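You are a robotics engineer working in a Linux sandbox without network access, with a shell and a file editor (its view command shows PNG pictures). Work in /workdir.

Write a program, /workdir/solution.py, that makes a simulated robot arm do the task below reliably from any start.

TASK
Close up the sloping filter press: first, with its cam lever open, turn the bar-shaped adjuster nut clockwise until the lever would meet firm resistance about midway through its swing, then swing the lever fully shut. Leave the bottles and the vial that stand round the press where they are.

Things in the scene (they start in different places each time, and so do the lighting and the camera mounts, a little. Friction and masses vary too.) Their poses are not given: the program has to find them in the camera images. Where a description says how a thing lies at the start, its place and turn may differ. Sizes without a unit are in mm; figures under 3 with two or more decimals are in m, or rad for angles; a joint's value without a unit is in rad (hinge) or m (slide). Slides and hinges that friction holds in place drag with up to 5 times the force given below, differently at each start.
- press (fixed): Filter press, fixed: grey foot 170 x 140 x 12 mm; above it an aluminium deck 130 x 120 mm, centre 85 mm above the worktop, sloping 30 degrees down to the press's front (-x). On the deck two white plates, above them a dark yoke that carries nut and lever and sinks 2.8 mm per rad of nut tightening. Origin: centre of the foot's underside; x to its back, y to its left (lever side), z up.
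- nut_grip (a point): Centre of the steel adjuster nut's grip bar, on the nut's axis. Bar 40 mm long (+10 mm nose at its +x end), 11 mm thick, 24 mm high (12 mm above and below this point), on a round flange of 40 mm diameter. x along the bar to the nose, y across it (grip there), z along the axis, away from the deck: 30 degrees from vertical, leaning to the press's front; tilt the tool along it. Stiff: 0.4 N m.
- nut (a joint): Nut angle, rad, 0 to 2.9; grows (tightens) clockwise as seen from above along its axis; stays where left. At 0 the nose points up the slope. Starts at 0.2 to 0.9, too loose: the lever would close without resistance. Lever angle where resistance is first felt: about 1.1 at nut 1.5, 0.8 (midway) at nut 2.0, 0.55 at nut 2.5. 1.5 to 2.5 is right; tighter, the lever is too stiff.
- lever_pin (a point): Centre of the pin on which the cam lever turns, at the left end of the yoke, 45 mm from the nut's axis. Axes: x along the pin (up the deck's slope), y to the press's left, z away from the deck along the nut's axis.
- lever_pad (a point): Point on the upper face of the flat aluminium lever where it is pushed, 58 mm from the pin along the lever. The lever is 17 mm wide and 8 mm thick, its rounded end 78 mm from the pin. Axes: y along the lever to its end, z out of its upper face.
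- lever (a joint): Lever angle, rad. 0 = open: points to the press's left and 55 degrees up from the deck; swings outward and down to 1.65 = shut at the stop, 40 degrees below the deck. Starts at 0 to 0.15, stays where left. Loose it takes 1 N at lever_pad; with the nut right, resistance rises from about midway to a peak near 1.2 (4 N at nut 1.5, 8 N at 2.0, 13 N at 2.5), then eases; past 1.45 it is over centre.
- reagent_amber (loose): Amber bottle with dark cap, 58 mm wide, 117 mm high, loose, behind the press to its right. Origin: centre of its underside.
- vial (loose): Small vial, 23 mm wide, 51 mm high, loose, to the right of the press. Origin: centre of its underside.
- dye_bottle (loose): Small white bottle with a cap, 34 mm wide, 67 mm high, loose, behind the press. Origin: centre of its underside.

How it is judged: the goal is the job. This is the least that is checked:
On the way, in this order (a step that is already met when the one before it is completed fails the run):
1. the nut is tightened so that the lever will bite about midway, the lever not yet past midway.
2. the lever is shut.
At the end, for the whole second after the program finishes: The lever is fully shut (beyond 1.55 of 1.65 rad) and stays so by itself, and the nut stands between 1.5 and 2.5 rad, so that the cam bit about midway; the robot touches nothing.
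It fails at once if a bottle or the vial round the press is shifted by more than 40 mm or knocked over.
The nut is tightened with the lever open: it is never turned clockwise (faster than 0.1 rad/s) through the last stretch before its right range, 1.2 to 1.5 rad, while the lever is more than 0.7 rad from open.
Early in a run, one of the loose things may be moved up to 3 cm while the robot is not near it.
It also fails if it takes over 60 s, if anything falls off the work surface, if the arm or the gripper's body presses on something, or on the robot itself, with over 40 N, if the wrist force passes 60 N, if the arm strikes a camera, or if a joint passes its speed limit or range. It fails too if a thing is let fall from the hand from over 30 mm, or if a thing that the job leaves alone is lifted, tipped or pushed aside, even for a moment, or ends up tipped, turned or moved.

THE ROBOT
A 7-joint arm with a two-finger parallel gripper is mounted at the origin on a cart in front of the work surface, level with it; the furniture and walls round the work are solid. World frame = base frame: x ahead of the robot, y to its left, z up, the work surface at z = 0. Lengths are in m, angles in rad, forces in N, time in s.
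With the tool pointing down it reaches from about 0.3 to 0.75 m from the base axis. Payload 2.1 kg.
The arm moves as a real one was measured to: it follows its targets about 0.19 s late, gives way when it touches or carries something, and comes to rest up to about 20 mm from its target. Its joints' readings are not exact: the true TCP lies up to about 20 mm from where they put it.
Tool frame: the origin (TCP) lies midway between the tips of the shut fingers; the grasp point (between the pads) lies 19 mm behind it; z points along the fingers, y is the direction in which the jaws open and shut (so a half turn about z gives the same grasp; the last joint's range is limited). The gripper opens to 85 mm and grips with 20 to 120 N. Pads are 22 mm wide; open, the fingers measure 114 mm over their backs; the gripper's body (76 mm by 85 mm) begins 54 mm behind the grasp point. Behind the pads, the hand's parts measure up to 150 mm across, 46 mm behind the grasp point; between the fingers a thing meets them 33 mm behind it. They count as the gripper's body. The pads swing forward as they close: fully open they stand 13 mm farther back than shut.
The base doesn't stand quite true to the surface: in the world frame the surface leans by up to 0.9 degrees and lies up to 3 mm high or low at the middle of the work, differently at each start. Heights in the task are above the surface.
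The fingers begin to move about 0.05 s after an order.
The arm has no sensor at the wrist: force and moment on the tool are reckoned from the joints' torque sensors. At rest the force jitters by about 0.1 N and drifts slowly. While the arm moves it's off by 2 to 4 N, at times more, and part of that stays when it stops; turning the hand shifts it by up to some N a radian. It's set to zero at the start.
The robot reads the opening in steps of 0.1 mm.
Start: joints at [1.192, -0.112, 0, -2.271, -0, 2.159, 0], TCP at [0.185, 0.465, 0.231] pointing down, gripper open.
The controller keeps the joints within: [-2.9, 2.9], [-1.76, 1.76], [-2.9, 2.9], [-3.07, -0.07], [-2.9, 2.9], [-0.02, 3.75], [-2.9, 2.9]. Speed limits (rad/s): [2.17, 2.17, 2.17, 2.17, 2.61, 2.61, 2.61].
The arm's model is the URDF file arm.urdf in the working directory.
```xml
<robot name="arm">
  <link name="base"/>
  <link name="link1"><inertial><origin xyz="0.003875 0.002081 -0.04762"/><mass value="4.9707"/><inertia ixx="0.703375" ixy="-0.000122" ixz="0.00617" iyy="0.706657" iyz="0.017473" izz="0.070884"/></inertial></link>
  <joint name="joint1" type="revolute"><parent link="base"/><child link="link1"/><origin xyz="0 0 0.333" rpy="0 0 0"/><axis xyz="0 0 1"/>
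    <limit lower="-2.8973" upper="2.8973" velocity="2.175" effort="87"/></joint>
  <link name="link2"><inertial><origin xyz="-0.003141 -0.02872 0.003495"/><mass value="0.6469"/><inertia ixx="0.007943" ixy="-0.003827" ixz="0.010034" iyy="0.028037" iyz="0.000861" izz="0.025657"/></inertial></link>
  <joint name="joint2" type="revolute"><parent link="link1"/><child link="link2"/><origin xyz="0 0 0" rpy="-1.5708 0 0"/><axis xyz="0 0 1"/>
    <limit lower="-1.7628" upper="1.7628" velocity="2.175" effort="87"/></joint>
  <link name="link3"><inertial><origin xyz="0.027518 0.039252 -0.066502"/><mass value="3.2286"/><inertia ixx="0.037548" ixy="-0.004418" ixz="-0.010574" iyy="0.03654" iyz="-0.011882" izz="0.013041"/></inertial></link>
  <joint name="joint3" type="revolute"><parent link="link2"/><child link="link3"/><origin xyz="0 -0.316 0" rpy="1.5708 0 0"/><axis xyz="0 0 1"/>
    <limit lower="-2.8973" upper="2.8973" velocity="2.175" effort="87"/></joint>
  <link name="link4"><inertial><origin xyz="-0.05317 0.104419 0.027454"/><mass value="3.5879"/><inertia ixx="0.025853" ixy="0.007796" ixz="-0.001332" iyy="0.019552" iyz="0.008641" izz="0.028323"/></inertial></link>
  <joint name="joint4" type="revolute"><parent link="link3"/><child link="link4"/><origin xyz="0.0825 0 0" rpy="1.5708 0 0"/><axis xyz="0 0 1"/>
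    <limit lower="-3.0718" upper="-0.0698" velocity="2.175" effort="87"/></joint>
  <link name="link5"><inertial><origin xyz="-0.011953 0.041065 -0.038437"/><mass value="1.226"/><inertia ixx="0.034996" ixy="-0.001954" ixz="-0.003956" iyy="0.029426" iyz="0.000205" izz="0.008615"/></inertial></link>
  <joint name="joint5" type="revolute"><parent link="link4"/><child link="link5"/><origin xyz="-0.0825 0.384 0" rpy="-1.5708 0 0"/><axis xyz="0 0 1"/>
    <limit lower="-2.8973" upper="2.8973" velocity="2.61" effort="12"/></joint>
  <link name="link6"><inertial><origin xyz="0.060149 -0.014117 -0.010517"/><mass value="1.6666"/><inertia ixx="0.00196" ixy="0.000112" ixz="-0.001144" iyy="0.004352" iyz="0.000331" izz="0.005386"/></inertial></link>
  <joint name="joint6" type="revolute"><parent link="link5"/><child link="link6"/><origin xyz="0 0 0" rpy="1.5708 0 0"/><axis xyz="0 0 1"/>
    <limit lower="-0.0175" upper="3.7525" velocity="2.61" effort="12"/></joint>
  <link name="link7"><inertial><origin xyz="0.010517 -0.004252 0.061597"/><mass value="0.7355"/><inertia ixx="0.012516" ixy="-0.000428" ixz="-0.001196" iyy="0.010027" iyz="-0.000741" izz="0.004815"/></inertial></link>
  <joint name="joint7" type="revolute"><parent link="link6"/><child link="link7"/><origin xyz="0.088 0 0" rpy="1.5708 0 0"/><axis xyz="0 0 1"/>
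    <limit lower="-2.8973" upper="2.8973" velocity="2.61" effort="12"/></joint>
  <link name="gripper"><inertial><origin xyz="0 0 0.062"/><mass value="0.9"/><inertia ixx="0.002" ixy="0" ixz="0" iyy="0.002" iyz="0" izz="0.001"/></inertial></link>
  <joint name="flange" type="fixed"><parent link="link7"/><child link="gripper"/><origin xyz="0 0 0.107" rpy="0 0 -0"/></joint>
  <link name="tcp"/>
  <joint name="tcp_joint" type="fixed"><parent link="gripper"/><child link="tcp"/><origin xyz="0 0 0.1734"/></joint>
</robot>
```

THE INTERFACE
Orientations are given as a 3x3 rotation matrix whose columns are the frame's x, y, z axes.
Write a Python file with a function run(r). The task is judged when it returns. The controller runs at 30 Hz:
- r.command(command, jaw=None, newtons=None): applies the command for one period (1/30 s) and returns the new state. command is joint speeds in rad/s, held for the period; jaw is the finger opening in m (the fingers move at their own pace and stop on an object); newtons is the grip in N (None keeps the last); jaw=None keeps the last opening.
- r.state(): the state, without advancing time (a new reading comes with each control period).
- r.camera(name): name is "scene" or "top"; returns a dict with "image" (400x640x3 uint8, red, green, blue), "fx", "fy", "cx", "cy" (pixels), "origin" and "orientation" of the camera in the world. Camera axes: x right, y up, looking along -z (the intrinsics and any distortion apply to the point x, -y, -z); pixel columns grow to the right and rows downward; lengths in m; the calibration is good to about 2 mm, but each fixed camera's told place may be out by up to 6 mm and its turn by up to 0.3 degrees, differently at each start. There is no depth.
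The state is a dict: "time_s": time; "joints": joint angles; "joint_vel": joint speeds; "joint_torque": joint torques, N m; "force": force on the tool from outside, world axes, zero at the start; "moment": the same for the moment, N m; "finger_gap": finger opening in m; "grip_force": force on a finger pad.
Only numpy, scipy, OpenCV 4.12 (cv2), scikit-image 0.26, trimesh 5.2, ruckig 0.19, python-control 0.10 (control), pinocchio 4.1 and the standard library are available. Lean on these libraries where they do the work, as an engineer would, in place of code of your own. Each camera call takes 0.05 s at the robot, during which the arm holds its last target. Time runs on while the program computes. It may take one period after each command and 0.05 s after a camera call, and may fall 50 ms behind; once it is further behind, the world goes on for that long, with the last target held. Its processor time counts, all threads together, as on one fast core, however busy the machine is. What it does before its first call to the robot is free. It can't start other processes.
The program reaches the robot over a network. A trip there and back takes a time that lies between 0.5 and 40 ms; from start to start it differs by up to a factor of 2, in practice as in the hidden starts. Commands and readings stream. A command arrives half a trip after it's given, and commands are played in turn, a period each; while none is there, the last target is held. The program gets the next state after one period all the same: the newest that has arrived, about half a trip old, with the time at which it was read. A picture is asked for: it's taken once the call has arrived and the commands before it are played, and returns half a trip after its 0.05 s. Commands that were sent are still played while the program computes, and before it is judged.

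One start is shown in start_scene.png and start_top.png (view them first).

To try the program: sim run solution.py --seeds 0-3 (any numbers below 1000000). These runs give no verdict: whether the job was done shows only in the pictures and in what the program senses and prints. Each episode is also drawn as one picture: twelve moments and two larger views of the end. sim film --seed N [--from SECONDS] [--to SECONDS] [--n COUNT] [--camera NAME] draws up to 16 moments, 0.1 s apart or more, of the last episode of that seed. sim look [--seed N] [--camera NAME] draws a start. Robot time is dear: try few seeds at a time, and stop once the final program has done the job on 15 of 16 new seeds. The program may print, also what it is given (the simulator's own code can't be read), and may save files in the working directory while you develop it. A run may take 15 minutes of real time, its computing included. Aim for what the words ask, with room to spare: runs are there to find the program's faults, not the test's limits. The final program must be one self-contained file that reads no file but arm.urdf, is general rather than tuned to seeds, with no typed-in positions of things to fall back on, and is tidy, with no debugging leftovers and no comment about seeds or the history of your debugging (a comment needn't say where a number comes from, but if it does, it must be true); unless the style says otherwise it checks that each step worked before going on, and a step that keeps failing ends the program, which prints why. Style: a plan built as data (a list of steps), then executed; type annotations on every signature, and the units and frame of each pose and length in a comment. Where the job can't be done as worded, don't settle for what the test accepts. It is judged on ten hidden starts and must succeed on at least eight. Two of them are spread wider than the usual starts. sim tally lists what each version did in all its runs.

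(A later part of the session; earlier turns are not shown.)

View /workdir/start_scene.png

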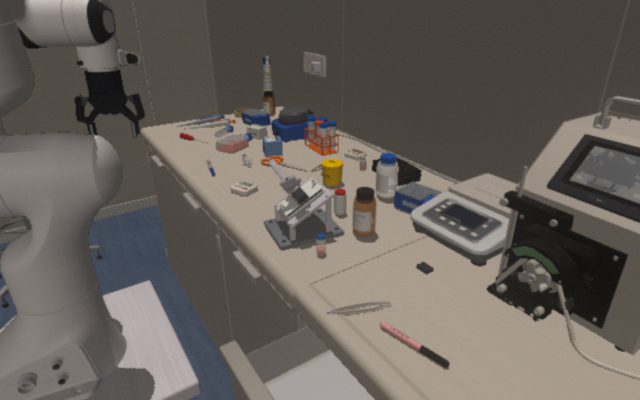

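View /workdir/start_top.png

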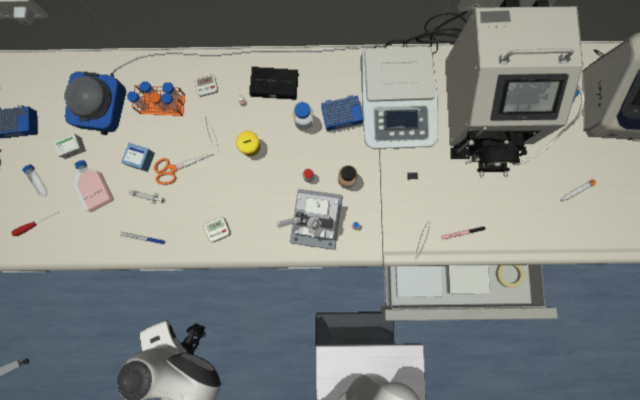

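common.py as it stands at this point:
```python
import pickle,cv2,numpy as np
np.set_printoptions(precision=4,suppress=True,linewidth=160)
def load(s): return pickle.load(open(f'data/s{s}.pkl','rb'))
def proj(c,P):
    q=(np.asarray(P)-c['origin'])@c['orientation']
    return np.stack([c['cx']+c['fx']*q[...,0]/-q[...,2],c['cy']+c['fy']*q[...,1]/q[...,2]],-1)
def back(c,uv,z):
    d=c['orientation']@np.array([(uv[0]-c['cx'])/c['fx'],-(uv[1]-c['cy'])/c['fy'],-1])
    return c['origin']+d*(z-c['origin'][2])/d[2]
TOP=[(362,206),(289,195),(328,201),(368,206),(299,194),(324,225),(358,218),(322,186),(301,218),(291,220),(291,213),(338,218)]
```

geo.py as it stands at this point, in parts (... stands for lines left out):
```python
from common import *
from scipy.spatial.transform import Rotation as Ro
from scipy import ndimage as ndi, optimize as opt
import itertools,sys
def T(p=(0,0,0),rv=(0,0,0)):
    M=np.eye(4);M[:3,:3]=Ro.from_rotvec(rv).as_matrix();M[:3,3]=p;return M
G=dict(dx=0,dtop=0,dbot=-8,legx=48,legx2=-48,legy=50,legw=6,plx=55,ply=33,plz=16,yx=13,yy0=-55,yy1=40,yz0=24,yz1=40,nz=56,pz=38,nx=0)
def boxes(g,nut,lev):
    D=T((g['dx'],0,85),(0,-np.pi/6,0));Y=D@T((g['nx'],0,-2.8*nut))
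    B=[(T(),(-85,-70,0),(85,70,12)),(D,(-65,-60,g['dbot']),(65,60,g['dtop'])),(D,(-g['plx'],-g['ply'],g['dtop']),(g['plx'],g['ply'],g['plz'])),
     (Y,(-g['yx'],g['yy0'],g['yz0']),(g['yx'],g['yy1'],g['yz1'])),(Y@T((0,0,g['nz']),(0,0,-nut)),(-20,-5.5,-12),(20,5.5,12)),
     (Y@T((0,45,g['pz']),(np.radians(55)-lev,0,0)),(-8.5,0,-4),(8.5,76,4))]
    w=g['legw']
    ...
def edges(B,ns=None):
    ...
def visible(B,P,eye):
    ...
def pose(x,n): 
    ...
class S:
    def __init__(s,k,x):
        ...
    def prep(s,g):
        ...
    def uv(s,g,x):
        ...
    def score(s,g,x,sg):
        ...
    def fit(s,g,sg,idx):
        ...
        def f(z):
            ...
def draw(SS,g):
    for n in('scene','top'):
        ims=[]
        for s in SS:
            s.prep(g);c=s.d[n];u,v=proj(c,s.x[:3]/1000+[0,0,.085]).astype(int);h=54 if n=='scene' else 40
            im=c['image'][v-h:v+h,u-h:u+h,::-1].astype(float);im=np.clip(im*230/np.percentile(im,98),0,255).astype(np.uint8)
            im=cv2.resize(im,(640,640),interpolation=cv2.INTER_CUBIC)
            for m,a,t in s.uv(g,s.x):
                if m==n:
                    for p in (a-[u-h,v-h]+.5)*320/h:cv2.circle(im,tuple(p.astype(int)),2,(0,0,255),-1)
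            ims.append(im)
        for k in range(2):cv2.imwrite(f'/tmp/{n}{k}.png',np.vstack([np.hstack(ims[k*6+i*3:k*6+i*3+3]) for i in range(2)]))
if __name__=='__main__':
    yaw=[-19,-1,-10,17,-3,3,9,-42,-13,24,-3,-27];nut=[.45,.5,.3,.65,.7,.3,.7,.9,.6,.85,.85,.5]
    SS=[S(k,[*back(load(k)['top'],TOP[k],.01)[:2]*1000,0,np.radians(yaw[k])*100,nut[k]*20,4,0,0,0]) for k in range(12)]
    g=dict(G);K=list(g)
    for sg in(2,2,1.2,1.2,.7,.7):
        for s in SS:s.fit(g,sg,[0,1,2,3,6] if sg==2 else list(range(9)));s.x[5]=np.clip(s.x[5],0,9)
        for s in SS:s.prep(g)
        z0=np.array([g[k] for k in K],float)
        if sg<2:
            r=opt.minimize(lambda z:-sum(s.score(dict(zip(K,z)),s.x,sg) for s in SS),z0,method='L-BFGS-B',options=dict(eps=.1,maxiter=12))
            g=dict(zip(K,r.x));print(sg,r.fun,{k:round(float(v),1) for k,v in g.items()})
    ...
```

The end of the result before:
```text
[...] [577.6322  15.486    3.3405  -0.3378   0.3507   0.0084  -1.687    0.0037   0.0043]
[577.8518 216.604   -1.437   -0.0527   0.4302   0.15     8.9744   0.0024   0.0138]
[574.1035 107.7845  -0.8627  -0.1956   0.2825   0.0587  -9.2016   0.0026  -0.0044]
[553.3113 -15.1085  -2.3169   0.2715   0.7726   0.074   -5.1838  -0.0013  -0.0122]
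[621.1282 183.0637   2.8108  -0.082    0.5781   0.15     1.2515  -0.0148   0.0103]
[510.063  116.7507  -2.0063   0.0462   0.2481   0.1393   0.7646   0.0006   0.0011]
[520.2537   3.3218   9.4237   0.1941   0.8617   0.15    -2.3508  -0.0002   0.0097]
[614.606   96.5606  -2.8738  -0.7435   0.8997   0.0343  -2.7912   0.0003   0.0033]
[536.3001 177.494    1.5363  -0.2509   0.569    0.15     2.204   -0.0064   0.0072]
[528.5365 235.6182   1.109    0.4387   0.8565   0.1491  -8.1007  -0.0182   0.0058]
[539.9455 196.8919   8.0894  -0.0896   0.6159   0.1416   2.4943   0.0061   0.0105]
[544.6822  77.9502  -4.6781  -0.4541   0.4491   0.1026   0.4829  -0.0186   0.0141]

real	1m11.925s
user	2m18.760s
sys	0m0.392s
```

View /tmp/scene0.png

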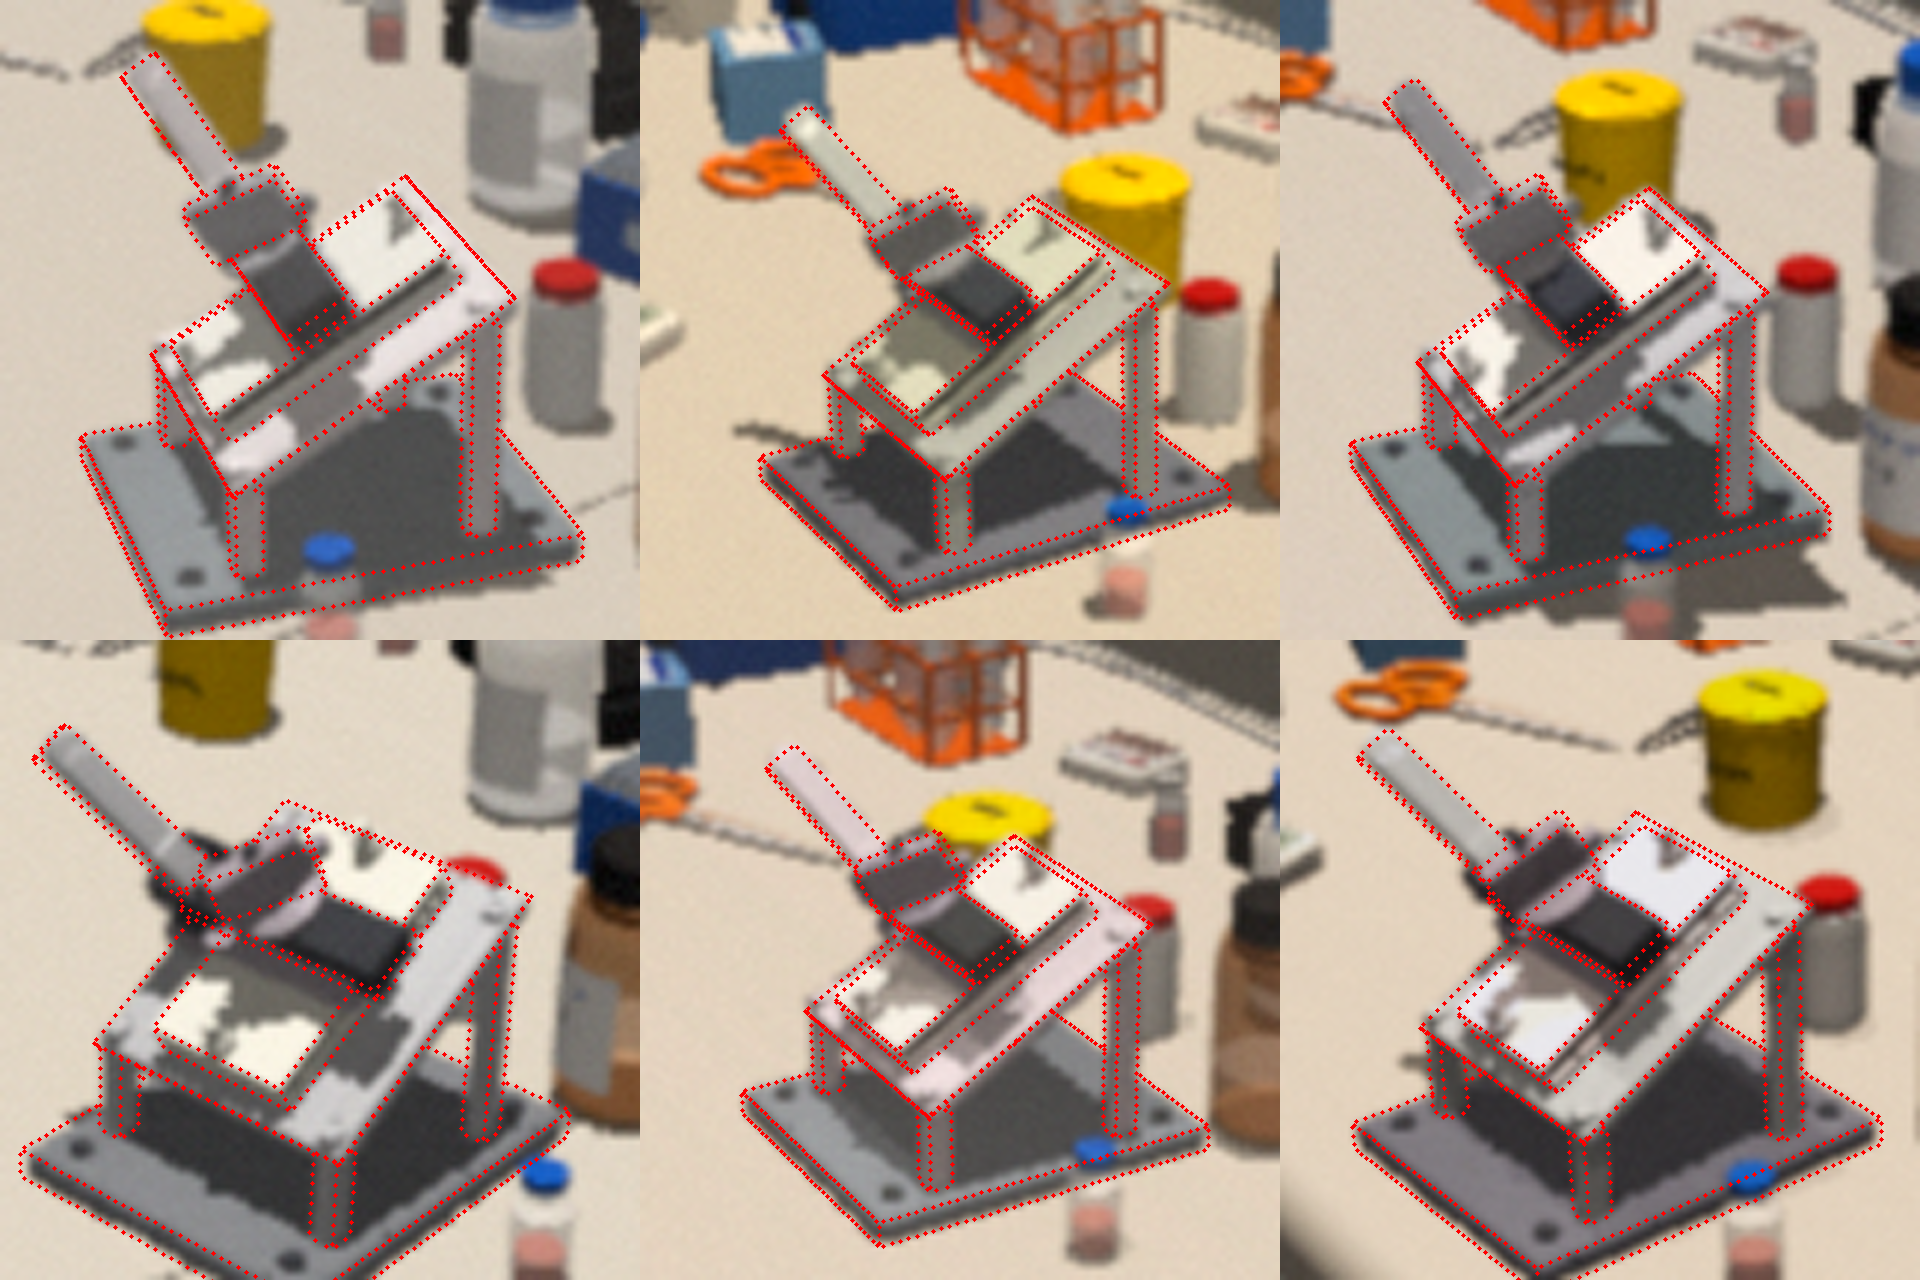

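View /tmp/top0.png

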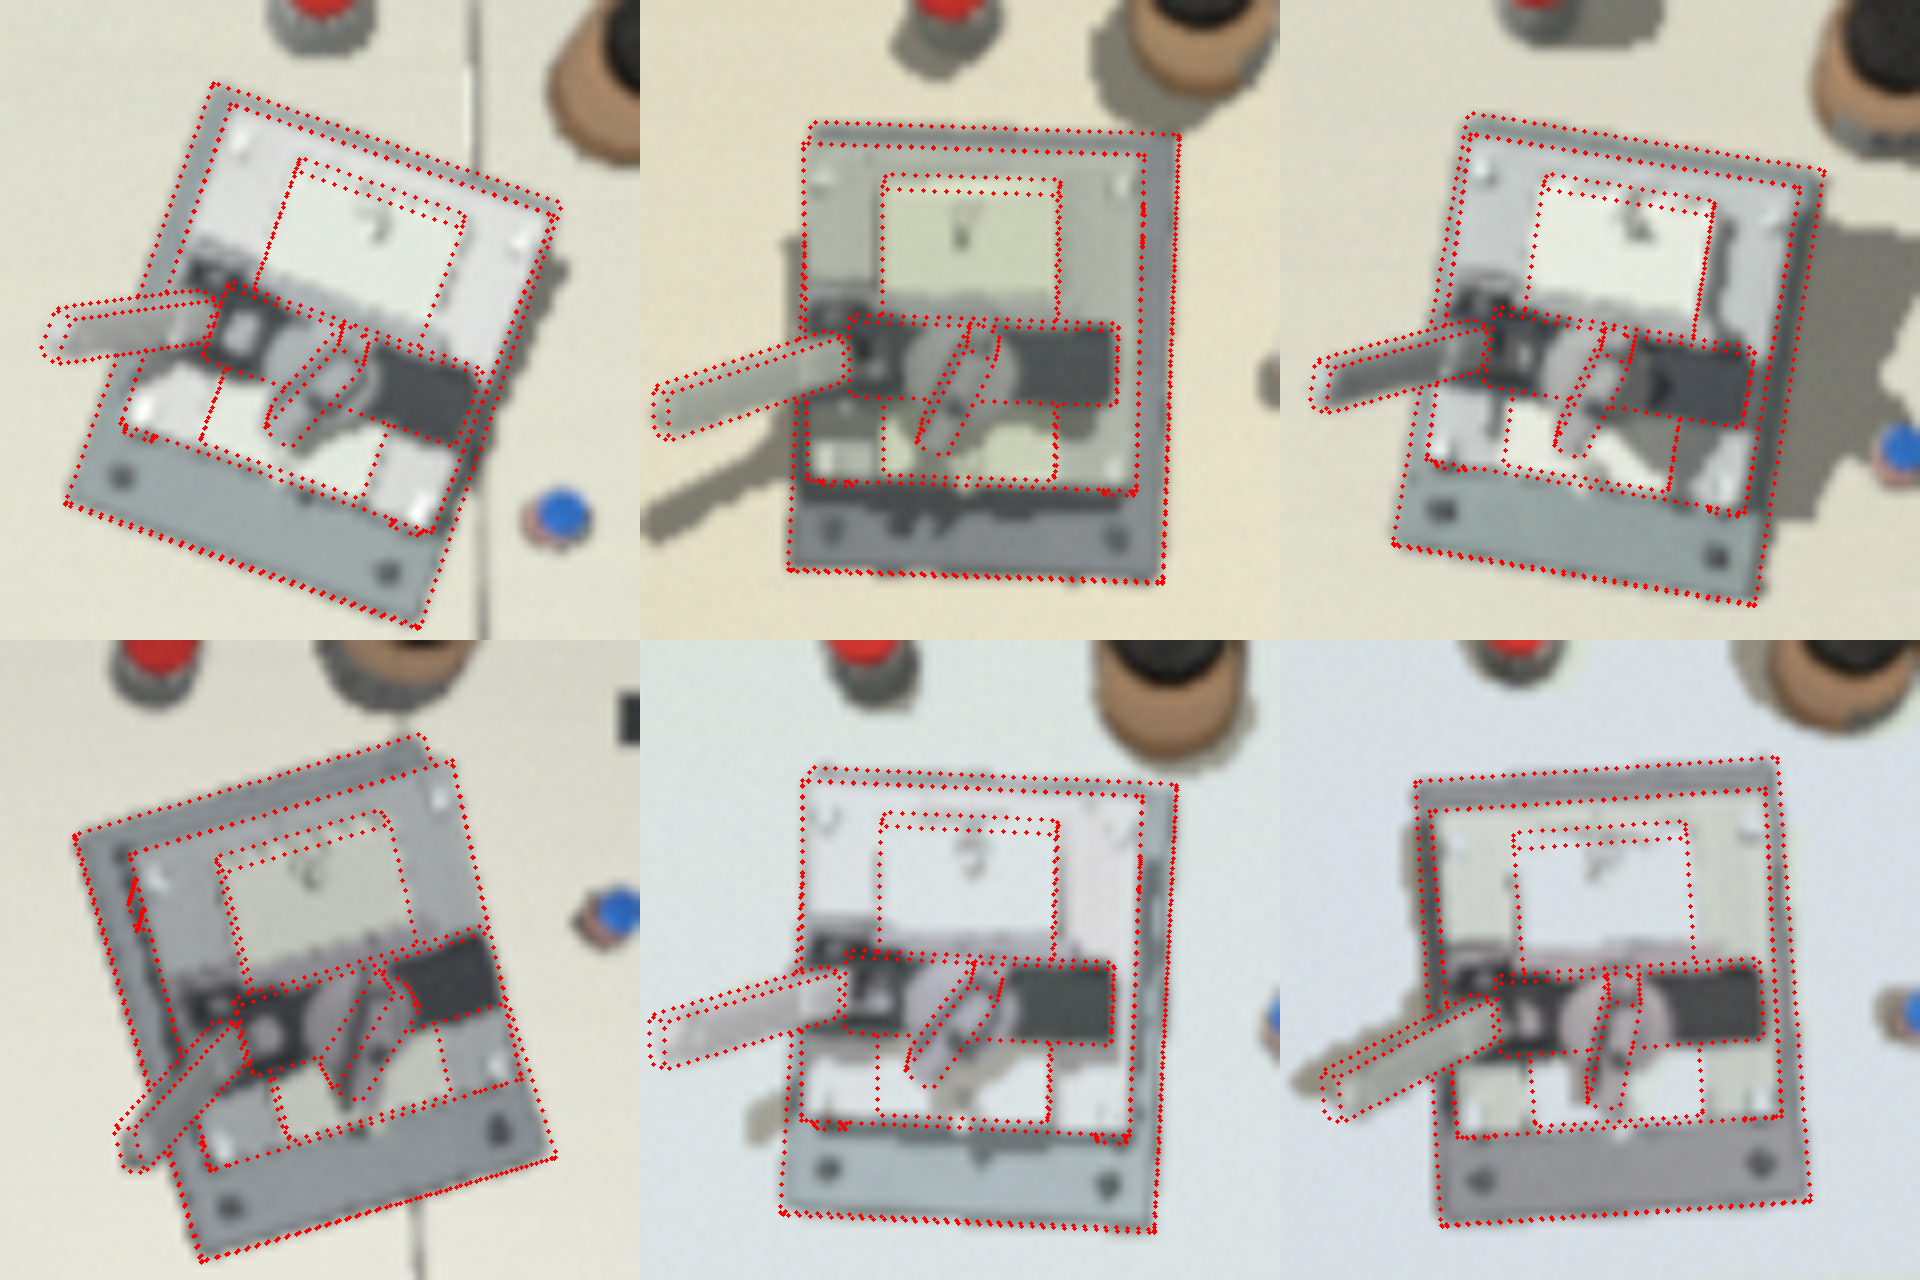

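```bash
cd /workdir; cat > exp1.py <<'E'
import numpy as np, pickle, pinocchio as pin
from scipy.spatial.transform import Rotation as Ro
def T(p=(0,0,0),rv=(0,0,0)):
    M=np.eye(4);M[:3,:3]=Ro.from_rotvec(rv).as_matrix();M[:3,3]=p;return M
m=pin.buildModelFromUrdf('arm.urdf');d=m.createData();f=m.getFrameId('tcp')
def fk(q):
    pin.framesForwardKinematics(m,d,q);return d.oMf[f].homogeneous.copy()
def ik(M,q):
    q=q.copy()
    for i in range(100):
        A=fk(q);e=np.r_[M[:3,3]-A[:3,3],pin.log3(M[:3,:3]@A[:3,:3].T)]
        J=pin.computeFrameJacobian(m,d,q,f,pin.LOCAL_WORLD_ALIGNED);q+=.5*np.linalg.pinv(J)@e
    return q
def run(r):
    D=T((.5776,.0155,0),(0,0,-.338))@T((0,0,.085),(0,-np.pi/6,0))
    tool=lambda p,a:D@T(p,(0,0,-a))@T(rv=(np.pi,0,0))
    s=r.state();qt=s['joints'].copy();log=[];pics=[]
    def step(v,**k):
        nonlocal qt
        s=r.command(v,**k);qt=qt+v/30;log.append((qt.copy(),s))
    def mv(q,t,**k):
        q0=qt.copy();n=int(t*30)
        for i in range(n):
            u=(i+1)/n;step((q0+(q-q0)*(10*u**3-15*u**4+6*u**5)-qt)*30,**k)
        for i in range(25):step(np.zeros(7))
        s=r.state();pics.append((s,r.camera('scene'),r.camera('top')))
        print(np.round(s['joints']-qt,4),np.round(1000*(fk(s['joints'])-fk(qt))[:3,3],1),s['force'].round(1),s['moment'].round(2),s['finger_gap'])
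    q=ik(tool((0,0,.14),.55),np.array([0,-.3,0,-2.4,0,2.6,.8]));print(q)
    mv(q,3);mv(q,.1,jaw=.044);mv(q,.1,jaw=0.)
    mv(ik(tool((0,0,.14),1.57),q),1.5);mv(qt,.1,jaw=.044);mv(qt,.1,jaw=.085)
    mv(ik(tool((0,0,.14),0),q),1.5)
    mv(ik(tool((0,0,.11),.55),q),1.5,jaw=.044)
    pickle.dump((log,pics),open('exp1.pkl','wb'))
E
sim run exp1.py --seeds 0; python -c "
from common import *
log,pics=pickle.load(open('exp1.pkl','rb'))
for k,n in((1,'scene'),(2,'top')):
    ims=[]
    for p in pics:
        c=p[k];u,v=proj(c,[.5,.04,.21]).astype(int);h=60 if k==1 else 48
        ims.append(cv2.resize(((c['image'][v-h:v+h,u-h:u+h,::-1]/255)**.7*255).astype(np.uint8),(480,480),interpolation=cv2.INTER_CUBIC))
    cv2.imwrite(f'/tmp/{n}.png',np.vstack([np.hstack(ims[:4]),np.hstack(ims[4:])]))
for qt,s in log[:130:4]:print(round(s['time_s'],3),s['joints']-qt,s['force'])
"
```

View /tmp/scene.png

View /tmp/top.png

```text
seed 0: ran (16.68 s)
  peaks (forces smoothed over 0.04 s; joint_speed as a share of its limit): {'wrist_N': 0.65, 'joint_speed': 0.64}
  printed:
    [-0.2878901  -0.2727861   0.39037221 -2.68637468 -0.47412394  2.88156939
      1.4341273 ]
    [ 0.0179  0.0285 -0.0165  0.0231  0.0164 -0.0205 -0.0301] [ 3.3  1.1 -4.6] [  3.7 -10.1   2.2] [-1.03  0.14 -1.1 ] 0.085422
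    [ 0.0179  0.0284 -0.0165  0.0231  0.0164 -0.0205 -0.0301] [ 3.3  1.1 -4.6] [ 3.6 -9.9  2. ] [-1.    0.18 -1.08] 0.044022
    [ 0.0179  0.0284 -0.0165  0.0231  0.0164 -0.0205 -0.0301] [ 3.3  1.1 -4.6] [  3.6 -10.    2.1] [-1.03  0.17 -1.08] 0.0
    [ 0.0151  0.0298 -0.0194  0.0225 -0.0183 -0.0234 -0.016 ] [ 2.4  0.6 -4.6] [ -0.9 -11.3  -0. ] [-1.08  0.97 -1.25] 0.0
    [ 0.015   0.0298 -0.0195  0.0225 -0.0183 -0.0233 -0.016 ] [ 2.5  0.6 -4.6] [ -1.  -11.3  -0. ] [-1.08  0.96 -1.25] 0.044022
    [ 0.015   0.0298 -0.0194  0.0224 -0.0183 -0.0233 -0.016 ] [ 2.5  0.6 -4.6] [ -1.2 -11.7   0.4] [-1.16  0.95 -1.3 ] 0.085008
    [-0.015   0.0035  0.0142 -0.0013  0.0082  0.0149  0.0126] [ 1.5  1.5 -0.5] [ 3.8 -6.   3.2] [-0.5   0.09 -0.66] 0.085008
    [ 0.0192 -0.0083 -0.0162 -0.0096  0.0199 -0.0157 -0.0297] [-5.5 -2.5 -2.3] [  2.3 -11.    2.2] [-1.11  0.37 -1.22] 0.044022
seed 0 drawn, picture: /workdir/pics/film_13_0.png
1 run
0.033 [ 0.  0. -0.  0.  0. -0. -0.] [ 0.1007 -0.0056  0.018 ]
0.167 [ 0.0023  0.0003 -0.0006  0.0007  0.0007 -0.0011 -0.0023] [ 0.0282 -0.096   0.0963]
0.3 [ 0.0127  0.0014 -0.0034  0.0036  0.0041 -0.0062 -0.0123] [-0.492  -0.6716  0.1261]
0.433 [ 0.0319  0.004  -0.0096  0.01    0.0114 -0.0173 -0.0343] [-1.3822 -0.2978 -0.8841]
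0.567 [ 0.0552  0.0083 -0.0197  0.0207  0.0235 -0.0355 -0.0619] [-1.2668  1.3091 -1.959 ]
0.7 [ 0.0815  0.0145 -0.0333  0.0332  0.0338 -0.0511 -0.0882] [-1.4166  0.6521 -1.0888]
0.833 [ 0.1048  0.0225 -0.0428  0.0443  0.0407 -0.0621 -0.1123] [-1.647   1.1051  1.7314]
0.967 [ 0.1252  0.0323 -0.0486  0.055   0.0465 -0.0711 -0.1341] [ 0.2029  1.0021 -1.2364]
1.1 [ 0.143   0.0433 -0.0536  0.0659  0.0514 -0.0788 -0.1535] [ 1.3158  0.6502 -0.7309]
1.233 [ 0.1573  0.0523 -0.0579  0.075   0.0553 -0.0851 -0.17  ] [ 1.882  -0.893  -0.7383]
1.367 [ 0.1671  0.0573 -0.0613  0.0809  0.0579 -0.09   -0.1828] [ 2.7743  0.351  -1.1249]
1.5 [ 0.1724  0.0594 -0.0634  0.0839  0.0593 -0.0928 -0.1908] [3.6704 0.189  0.5254]
1.633 [ 0.1729  0.0599 -0.064   0.0844  0.0591 -0.0931 -0.1934] [ 4.9958 -4.2322  1.3607]
1.767 [ 0.1686  0.0596 -0.0631  0.0827  0.0575 -0.0908 -0.1906] [ 5.057  -4.2031  0.1991]
1.9 [ 0.1596  0.0586 -0.0607  0.0792  0.0546 -0.0863 -0.1828] [ 5.2025 -7.3524  1.681 ]
2.033 [ 0.1464  0.0568 -0.057   0.0741  0.0505 -0.0797 -0.1703] [ 4.5796 -6.4946  2.0323]
2.167 [ 0.1297  0.0541 -0.0523  0.0676  0.0455 -0.0716 -0.1539] [ 4.3891 -7.2041  1.9653]
2.3 [ 0.1103  0.0506 -0.0466  0.0601  0.0399 -0.0624 -0.1345] [ 3.5789 -7.3414  2.0531]
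2.433 [ 0.0894  0.0467 -0.0404  0.052   0.0341 -0.0527 -0.1131] [ 3.4359 -8.594   3.2954]
2.567 [ 0.0684  0.0425 -0.0341  0.0439  0.0285 -0.0429 -0.0913] [ 4.7374 -9.2761  2.6344]
2.7 [ 0.0488  0.0383 -0.0282  0.0363  0.0234 -0.034  -0.0706] [  2.4983 -10.3716   0.9744]
2.833 [ 0.0325  0.0346 -0.0231  0.0301  0.0194 -0.0267 -0.0527] [  3.0348 -10.285    2.5761]
2.967 [ 0.0217  0.0316 -0.0194  0.0256  0.0169 -0.0219 -0.0397] [ 3.8915 -9.2151  2.8842]
3.1 [ 0.018   0.0298 -0.0177  0.0237  0.0164 -0.0205 -0.0334] [ 5.0272 -9.1434  1.5235]
3.233 [ 0.0179  0.0288 -0.0169  0.0232  0.0165 -0.0205 -0.031 ] [  4.6509 -10.1489   1.916 ]
3.367 [ 0.0179  0.0285 -0.0165  0.0231  0.0164 -0.0205 -0.0302] [  3.9824 -10.3098   2.2107]
3.5 [ 0.0179  0.0285 -0.0165  0.0231  0.0164 -0.0205 -0.0301] [ 3.8247 -9.9934  2.3185]
3.633 [ 0.0179  0.0285 -0.0165  0.0231  0.0164 -0.0205 -0.0301] [  3.6982 -10.0966   2.1518]
3.767 [ 0.0179  0.0285 -0.0165  0.0231  0.0164 -0.0205 -0.0301] [  3.7335 -10.0226   2.1581]
4.0 [ 0.0179  0.0285 -0.0165  0.0231  0.0164 -0.0205 -0.0301] [ 3.7112 -9.8768  2.1901]
4.133 [ 0.0179  0.0284 -0.0165  0.0231  0.0164 -0.0205 -0.0301] [ 3.7121 -9.8957  2.3377]
4.267 [ 0.0179  0.0284 -0.0165  0.0231  0.0164 -0.0205 -0.0301] [ 3.8339 -9.7291  2.2798]
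4.4 [ 0.0179  0.0284 -0.0165  0.0231  0.0164 -0.0205 -0.0301] [ 3.587  -9.7623  1.9867]
```

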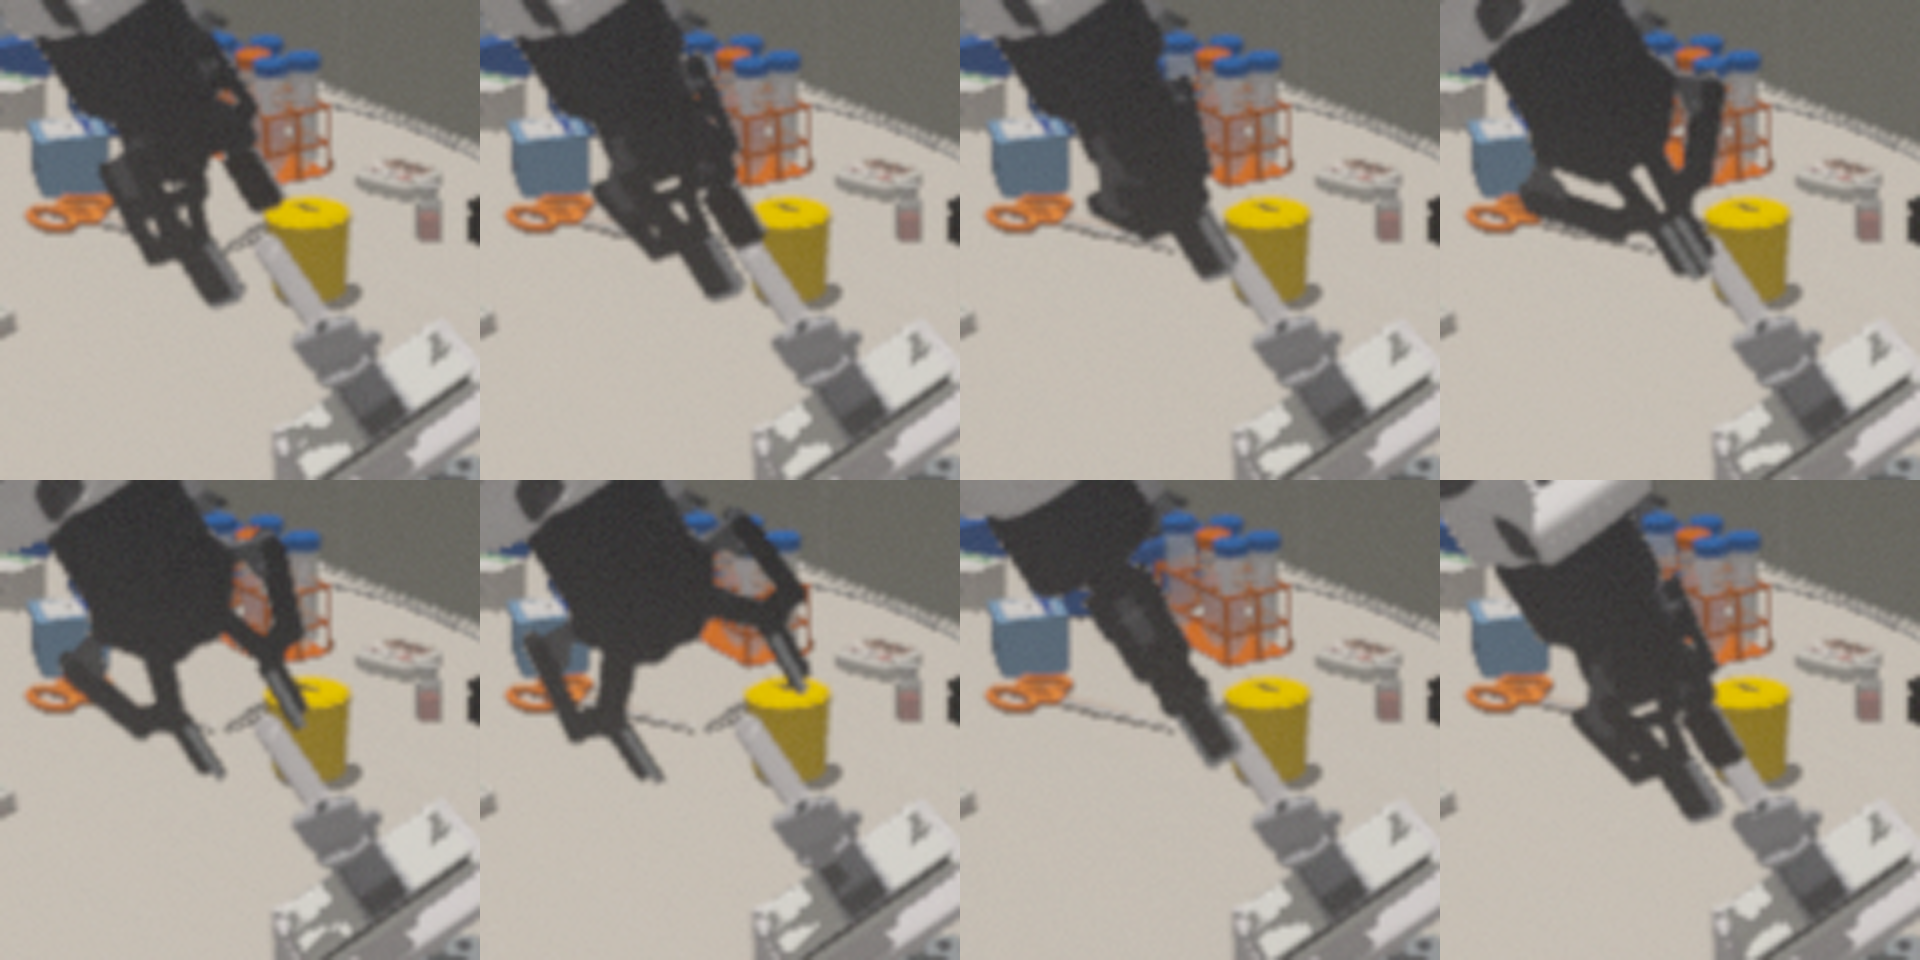

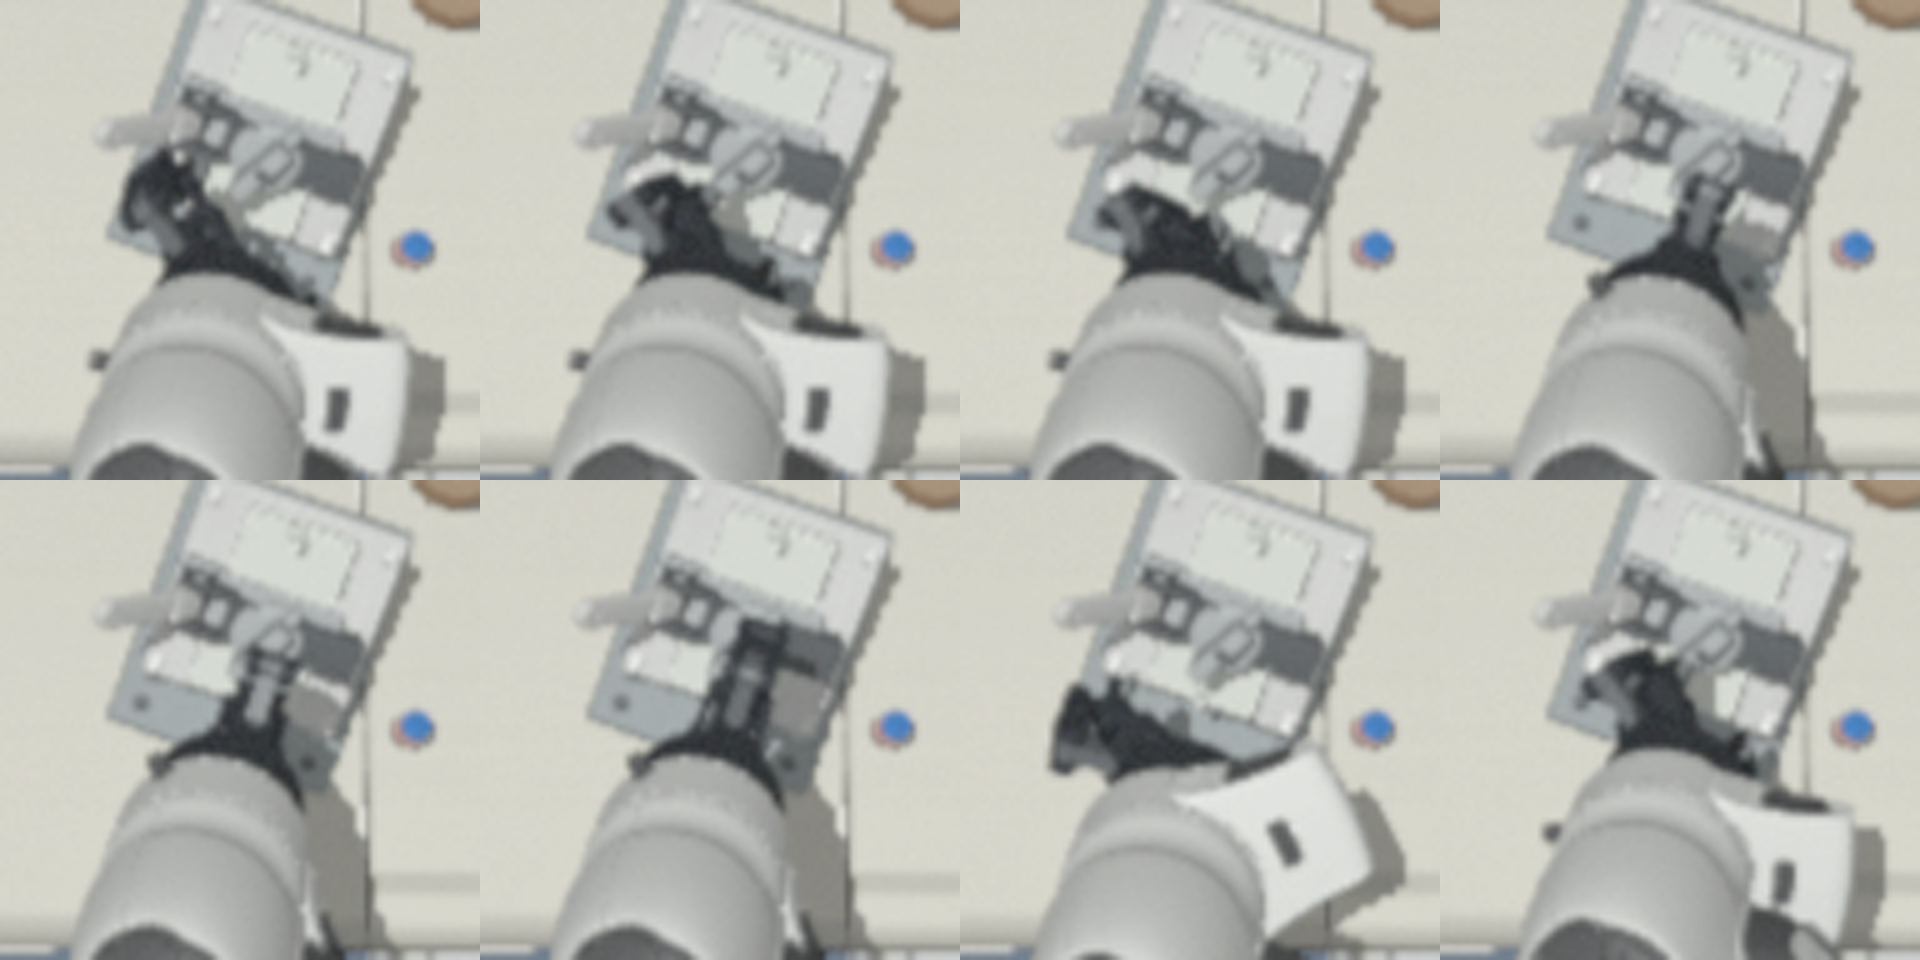

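```bash
cd /workdir; python -c "
from common import *
from exp1 import *
log,pics=pickle.load(open('exp1.pkl','rb'))
np.set_printoptions(precision=2)
for qt,s in log[::14]:
    q=s['joints'];g=pin.computeGeneralizedGravity(m,d,q).copy();J=pin.computeFrameJacobian(m,d,q,f,pin.LOCAL_WORLD_ALIGNED)
    print(round(s['time_s'],2),g-s['joint_torque'],(np.linalg.pinv(J.T)@(g-s['joint_torque']))[:3],s['force'],s['moment'],round(s['finger_gap'],4))
print([round(s['finger_gap']*1000,1) for _,s in log[115:145]])
"
sed -i "s/dtop=0,dbot=-8,legx=48,legx2=-48,legy=50,legw=6,plx=55,ply=33,plz=16,yx=13,yy0=-55,yy1=40,yz0=24,yz1=40,nz=56,pz=38/dtop=0,dbot=-6,legx=48,legx2=-48,legy=52,legw=5.5,plx=55,ply=30,plz=14,yx=14,yy0=-53,yy1=40,yz0=24,yz1=38,nz=62,pz=33/; s/K=list(g)/K=[k for k in g if k not in('dtop','dbot','yz0','dx','nx')]/; s/np.clip(s.x\[5\],0,9)/np.clip(s.x[5],-5,15)/" geo.py; OMP_NUM_THREADS=1 python geo.py
```

```text
0.03 [ 0.07  1.    0.06 -0.19 -0.   -0.04  0.06] [ 0.64  2.24 -1.34] [ 0.1  -0.01  0.02] [-0.01 -0.02 -0.  ] 0.0854
0.5 [ 1.98  1.86  0.92 -0.67  0.44 -0.82 -0.53] [-0.37  3.95 -1.  ] [-1.1  -0.04 -1.32] [-0.05  0.1   0.04] 0.0854
0.97 [ 1.73  2.92 -0.19  0.53  0.61 -0.49 -0.49] [ 4.65  9.25 -1.48] [ 0.2   1.   -1.24] [ 0.1  -0.01 -0.05] 0.0854
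1.43 [-0.36  2.39 -2.16  1.43  0.31 -0.52 -0.45] [10.45  5.72  0.05] [ 3.03 -1.63  0.83] [-0.26 -0.1  -0.14] 0.0854
1.9 [-4.08  1.52 -5.53  1.65  0.3  -1.08 -0.2 ] [13.37 -4.63  1.87] [ 5.2  -7.35  1.68] [-1.02 -0.21 -0.68] 0.0854
2.37 [-5.43  1.39 -6.54  1.12  0.79 -1.76 -0.05] [ 10.44 -10.98   3.4 ] [  3.42 -10.13   1.09] [-1.19  0.22 -1.03] 0.0854
2.83 [-5.31  0.37 -6.42  2.08  1.08 -1.54  0.02] [  8.35 -12.27   6.99] [  3.03 -10.28   2.58] [-1.08  0.18 -1.1 ] 0.0854
3.3 [-4.83  0.4  -6.03  2.53  1.06 -1.39  0.02] [  9.31 -11.37   7.34] [ 4.26 -9.92  2.07] [-1.01  0.07 -1.07] 0.0854
3.77 [-4.84  0.44 -6.06  2.34  1.06 -1.49  0.01] [  8.88 -11.48   7.47] [  3.73 -10.02   2.16] [-1.03  0.15 -1.09] 0.0854
4.33 [-4.66  0.53 -5.9   2.29  1.05 -1.45 -0.01] [  8.84 -11.18   7.34] [ 3.69 -9.69  2.04] [-0.98  0.17 -1.04] 0.044
4.8 [-4.74  0.54 -5.95  2.22  1.05 -1.5  -0.  ] [  8.74 -11.31   7.31] [ 3.64 -9.8   1.99] [-1.01  0.18 -1.08] 0.044
5.37 [-4.79  0.48 -6.01  2.25  1.06 -1.51  0.  ] [  8.65 -11.41   7.48] [ 3.61 -9.94  2.16] [-1.03  0.18 -1.07] 0.0
5.83 [-4.8   0.49 -6.01  2.24  1.06 -1.51 -0.  ] [  8.7  -11.44   7.4 ] [ 3.56 -9.96  2.11] [-1.01  0.17 -1.08] 0.0
6.41 [-5.06  0.24 -6.54  2.33  0.5  -1.6  -0.08] [  9.13 -12.31   6.48] [  3.24 -10.77   2.72] [-1.12  0.15 -1.16] 0.0
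6.88 [-4.8   0.89 -6.1   0.46 -0.41 -2.17 -0.09] [  7.5  -11.36   2.21] [  0.29 -10.66   2.13] [-1.06  0.63 -1.2 ] 0.0
7.34 [-6.62  1.64 -7.32 -2.41 -0.19 -3.36  0.17] [  3.78 -14.53   0.67] [ -2.5  -13.88   0.21] [-1.4   1.18 -1.63] 0.0
7.81 [-5.12  1.99 -6.05 -1.81 -0.34 -2.77 -0.03] [  4.84 -12.4    0.72] [ -1.   -11.13  -0.59] [-1.02  1.04 -1.23] 0.0
8.28 [-5.2   1.76 -6.15 -1.53 -0.34 -2.69 -0.04] [  4.99 -12.55   1.22] [ -0.84 -11.25  -0.16] [-1.06  0.97 -1.25] 0.0
8.84 [-5.16  1.77 -6.12 -1.56 -0.33 -2.69 -0.04] [  4.85 -12.51   1.25] [ -0.96 -11.21  -0.09] [-1.06  0.98 -1.23] 0.044
9.31 [-5.22  1.72 -6.19 -1.57 -0.34 -2.72 -0.02] [  4.74 -12.61   1.34] [ -1.07 -11.38   0.  ] [-1.07  0.98 -1.26] 0.044
9.88 [-5.37  1.63 -6.33 -1.55 -0.33 -2.73 -0.02] [  4.67 -12.89   1.5 ] [ -1.17 -11.57   0.17] [-1.12  0.97 -1.29] 0.085
10.34 [-5.44  1.5  -6.4  -1.47 -0.32 -2.71 -0.01] [  4.58 -12.99   1.71] [ -1.21 -11.72   0.37] [-1.15  0.96 -1.32] 0.085
10.91 [-6.95  1.77 -5.82 -2.04  1.06 -2.87  1.1 ] [ 7.46 -9.26 -4.6 ] [ -1.75 -11.93  -0.09] [-1.14  1.09 -1.39] 0.085
11.38 [-7.36 -1.19 -5.52  1.03  1.31 -1.22  1.08] [ 6.84 -8.59 -2.47] [  1.18 -11.9    2.51] [-1.21  0.45 -1.35] 0.085
11.84 [-5.93 -1.09 -4.6   2.27  1.11 -0.27  0.75] [ 7.11 -8.07 -2.02] [ 4.11 -9.52  2.12] [-0.98  0.14 -1.01] 0.085
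12.31 [-4.15 -1.23 -2.78  2.45  1.    0.33  0.73] [ 6.15 -4.37 -2.27] [ 3.44 -6.13  2.76] [-0.53  0.18 -0.66] 0.085
12.78 [-4.1  -1.46 -2.74  2.79  1.01  0.46  0.75] [ 6.42 -4.2  -1.95] [ 3.68 -5.98  3.11] [-0.49  0.1  -0.64] 0.085
13.35 [-3.18 -1.84 -3.24  2.52  0.79  0.17 -0.24] [ 2.31 -7.75  6.77] [ 3.   -6.81  3.65] [-0.61  0.16 -0.72] 0.044
13.82 [-3.84 -1.86 -5.32  0.95  1.08 -1.51 -0.11] [ -3.65 -11.35  14.8 ] [ 2.86 -8.92  3.09] [-0.88  0.19 -0.93] 0.044
14.28 [-5.15 -1.5  -6.38  0.68  1.26 -2.05  0.06] [ -2.61 -12.88  14.32] [  2.41 -10.48   3.05] [-1.05  0.24 -1.16] 0.044
14.75 [-5.19 -1.1  -6.55 -0.06  1.24 -2.4   0.01] [ -3.7  -13.34  14.67] [  2.01 -10.85   1.83] [-1.09  0.43 -1.2 ] 0.044
15.22 [-5.29 -1.31 -6.67  0.18  1.26 -2.34  0.02] [ -3.59 -13.52  15.08] [  2.23 -10.96   2.18] [-1.12  0.36 -1.22] 0.044
[85.4, 84.0, 79.9, 75.5, 70.9, 66.2, 61.5, 56.6, 51.6, 46.5, 44.3, 44.0, 44.0, 44.0, 44.0, 44.0, 44.0, 44.0, 44.0, 44.0, 44.0, 44.0, 44.0, 44.0, 44.0, 44.0, 44.0, 44.0, 44.0, 42.6]
Traceback (most recent call last):
  File "/workdir/geo.py", line 90, in <module>
    r=opt.minimize(lambda z:-sum(s.score(dict(zip(K,z)),s.x,sg) for s in SS),z0,method='L-BFGS-B',options=dict(eps=.1,maxiter=12))
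  File "/workdir/geo.py", line 90, in <lambda>
    r=opt.minimize(lambda z:-sum(s.score(dict(zip(K,z)),s.x,sg) for s in SS),z0,method='L-BFGS-B',options=dict(eps=.1,maxiter=12))
                             ~~~^^^^^^^^^^^^^^^^^^^^^^^^^^^^^^^^^^^^^^^^^^^^
  File "/workdir/geo.py", line 90, in <genexpr>
    r=opt.minimize(lambda z:-sum(s.score(dict(zip(K,z)),s.x,sg) for s in SS),z0,method='L-BFGS-B',options=dict(eps=.1,maxiter=12))
                                 ~~~~~~~^^^^^^^^^^^^^^^^^^^^^^^
  File "/workdir/geo.py", line 58, in score
    for n,a,t in s.uv(g,x):
                 ~~~~^^^^^
  File "/workdir/geo.py", line 51, in uv
    P,D,_,_=edges(boxes(g,x[4]/20,x[5]/60),s.ns)
                  ~~~~~^^^^^^^^^^^^^^^^^^^
  File "/workdir/geo.py", line 9, in boxes
    D=T((g['dx'],0,85),(0,-np.pi/6,0));Y=D@T((g['nx'],0,-2.8*nut))
         ~^^^^^^
KeyError: 'dx'
```

```bash
cd /workdir; sed -i "s/dict(zip(K,z))/g|dict(zip(K,z))/; s/g=dict(zip(K,r.x))/g=g|dict(zip(K,r.x))/" geo.py; OMP_NUM_THREADS=1 python geo.py
```

```text
1.2 -9059.312697018187 {'dx': 0.0, 'dtop': 0.0, 'dbot': -6.0, 'legx': 48.2, 'legx2': -47.0, 'legy': 52.0, 'legw': 5.4, 'plx': 54.3, 'ply': 30.0, 'plz': 13.7, 'yx': 14.8, 'yy0': -51.7, 'yy1': 41.3, 'yz0': 24.0, 'yz1': 36.9, 'nz': 61.5, 'pz': 34.3, 'nx': 0.0}
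1.2 -9073.404453446876 {'dx': 0.0, 'dtop': 0.0, 'dbot': -6.0, 'legx': 48.3, 'legx2': -46.8, 'legy': 52.2, 'legw': 5.5, 'plx': 54.2, 'ply': 30.0, 'plz': 13.5, 'yx': 14.7, 'yy0': -51.7, 'yy1': 41.2, 'yz0': 24.0, 'yz1': 36.8, 'nz': 61.3, 'pz': 34.5, 'nx': 0.0}
0.7 -8171.675148805724 {'dx': 0.0, 'dtop': 0.0, 'dbot': -6.0, 'legx': 47.9, 'legx2': -48.4, 'legy': 52.7, 'legw': 5.5, 'plx': 54.6, 'ply': 30.6, 'plz': 13.6, 'yx': 13.9, 'yy0': -51.6, 'yy1': 40.9, 'yz0': 24.0, 'yz1': 36.9, 'nz': 61.2, 'pz': 34.9, 'nx': 0.0}
0.7 -8173.976012251196 {'dx': 0.0, 'dtop': 0.0, 'dbot': -6.0, 'legx': 47.7, 'legx2': -48.3, 'legy': 52.7, 'legw': 5.4, 'plx': 54.8, 'ply': 30.6, 'plz': 13.7, 'yx': 13.9, 'yy0': -51.6, 'yy1': 40.9, 'yz0': 24.0, 'yz1': 36.9, 'nz': 61.2, 'pz': 34.9, 'nx': 0.0}
[577.268   15.3474   2.4511  -0.3455   0.3941  -0.0129  -1.9894   0.0077   0.0072]
[578.1796 216.6543  -1.5281  -0.0514   0.2587   0.1612   8.7195   0.0036   0.0117]
[573.8123 108.13    -2.0268  -0.1928   0.2996   0.0589  -8.3653   0.0055  -0.0014]
[553.3018 -15.0547  -2.917    0.2711   0.6202   0.0655  -4.8965  -0.      -0.0111]
[621.3269 183.2155   2.5925  -0.0826   0.3851   0.1581   1.1699  -0.0094   0.0076]
[509.9297 116.5132  -1.6453   0.0465   0.257    0.1307   0.9568   0.0048   0.0007]
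[520.0949   3.6776   9.8973   0.1912   0.5729   0.1742  -1.9663   0.0016   0.0076]
[614.3387  96.98    -2.9621  -0.7423   0.9605   0.0407  -2.3022   0.007    0.003 ]
[536.6026 178.1007   0.1701  -0.2535   0.5942   0.1397   2.2091   0.0004   0.0066]
[529.441  235.3951   2.6985   0.434    0.844    0.1738  -8.2136  -0.0044  -0.0021]
[540.015  197.4139   8.0341  -0.0897   0.687    0.1467   2.4052   0.0105   0.0094]
[544.5013  77.2903  -3.1475  -0.4612   0.4441   0.0931   0.048   -0.0282   0.0126]
```

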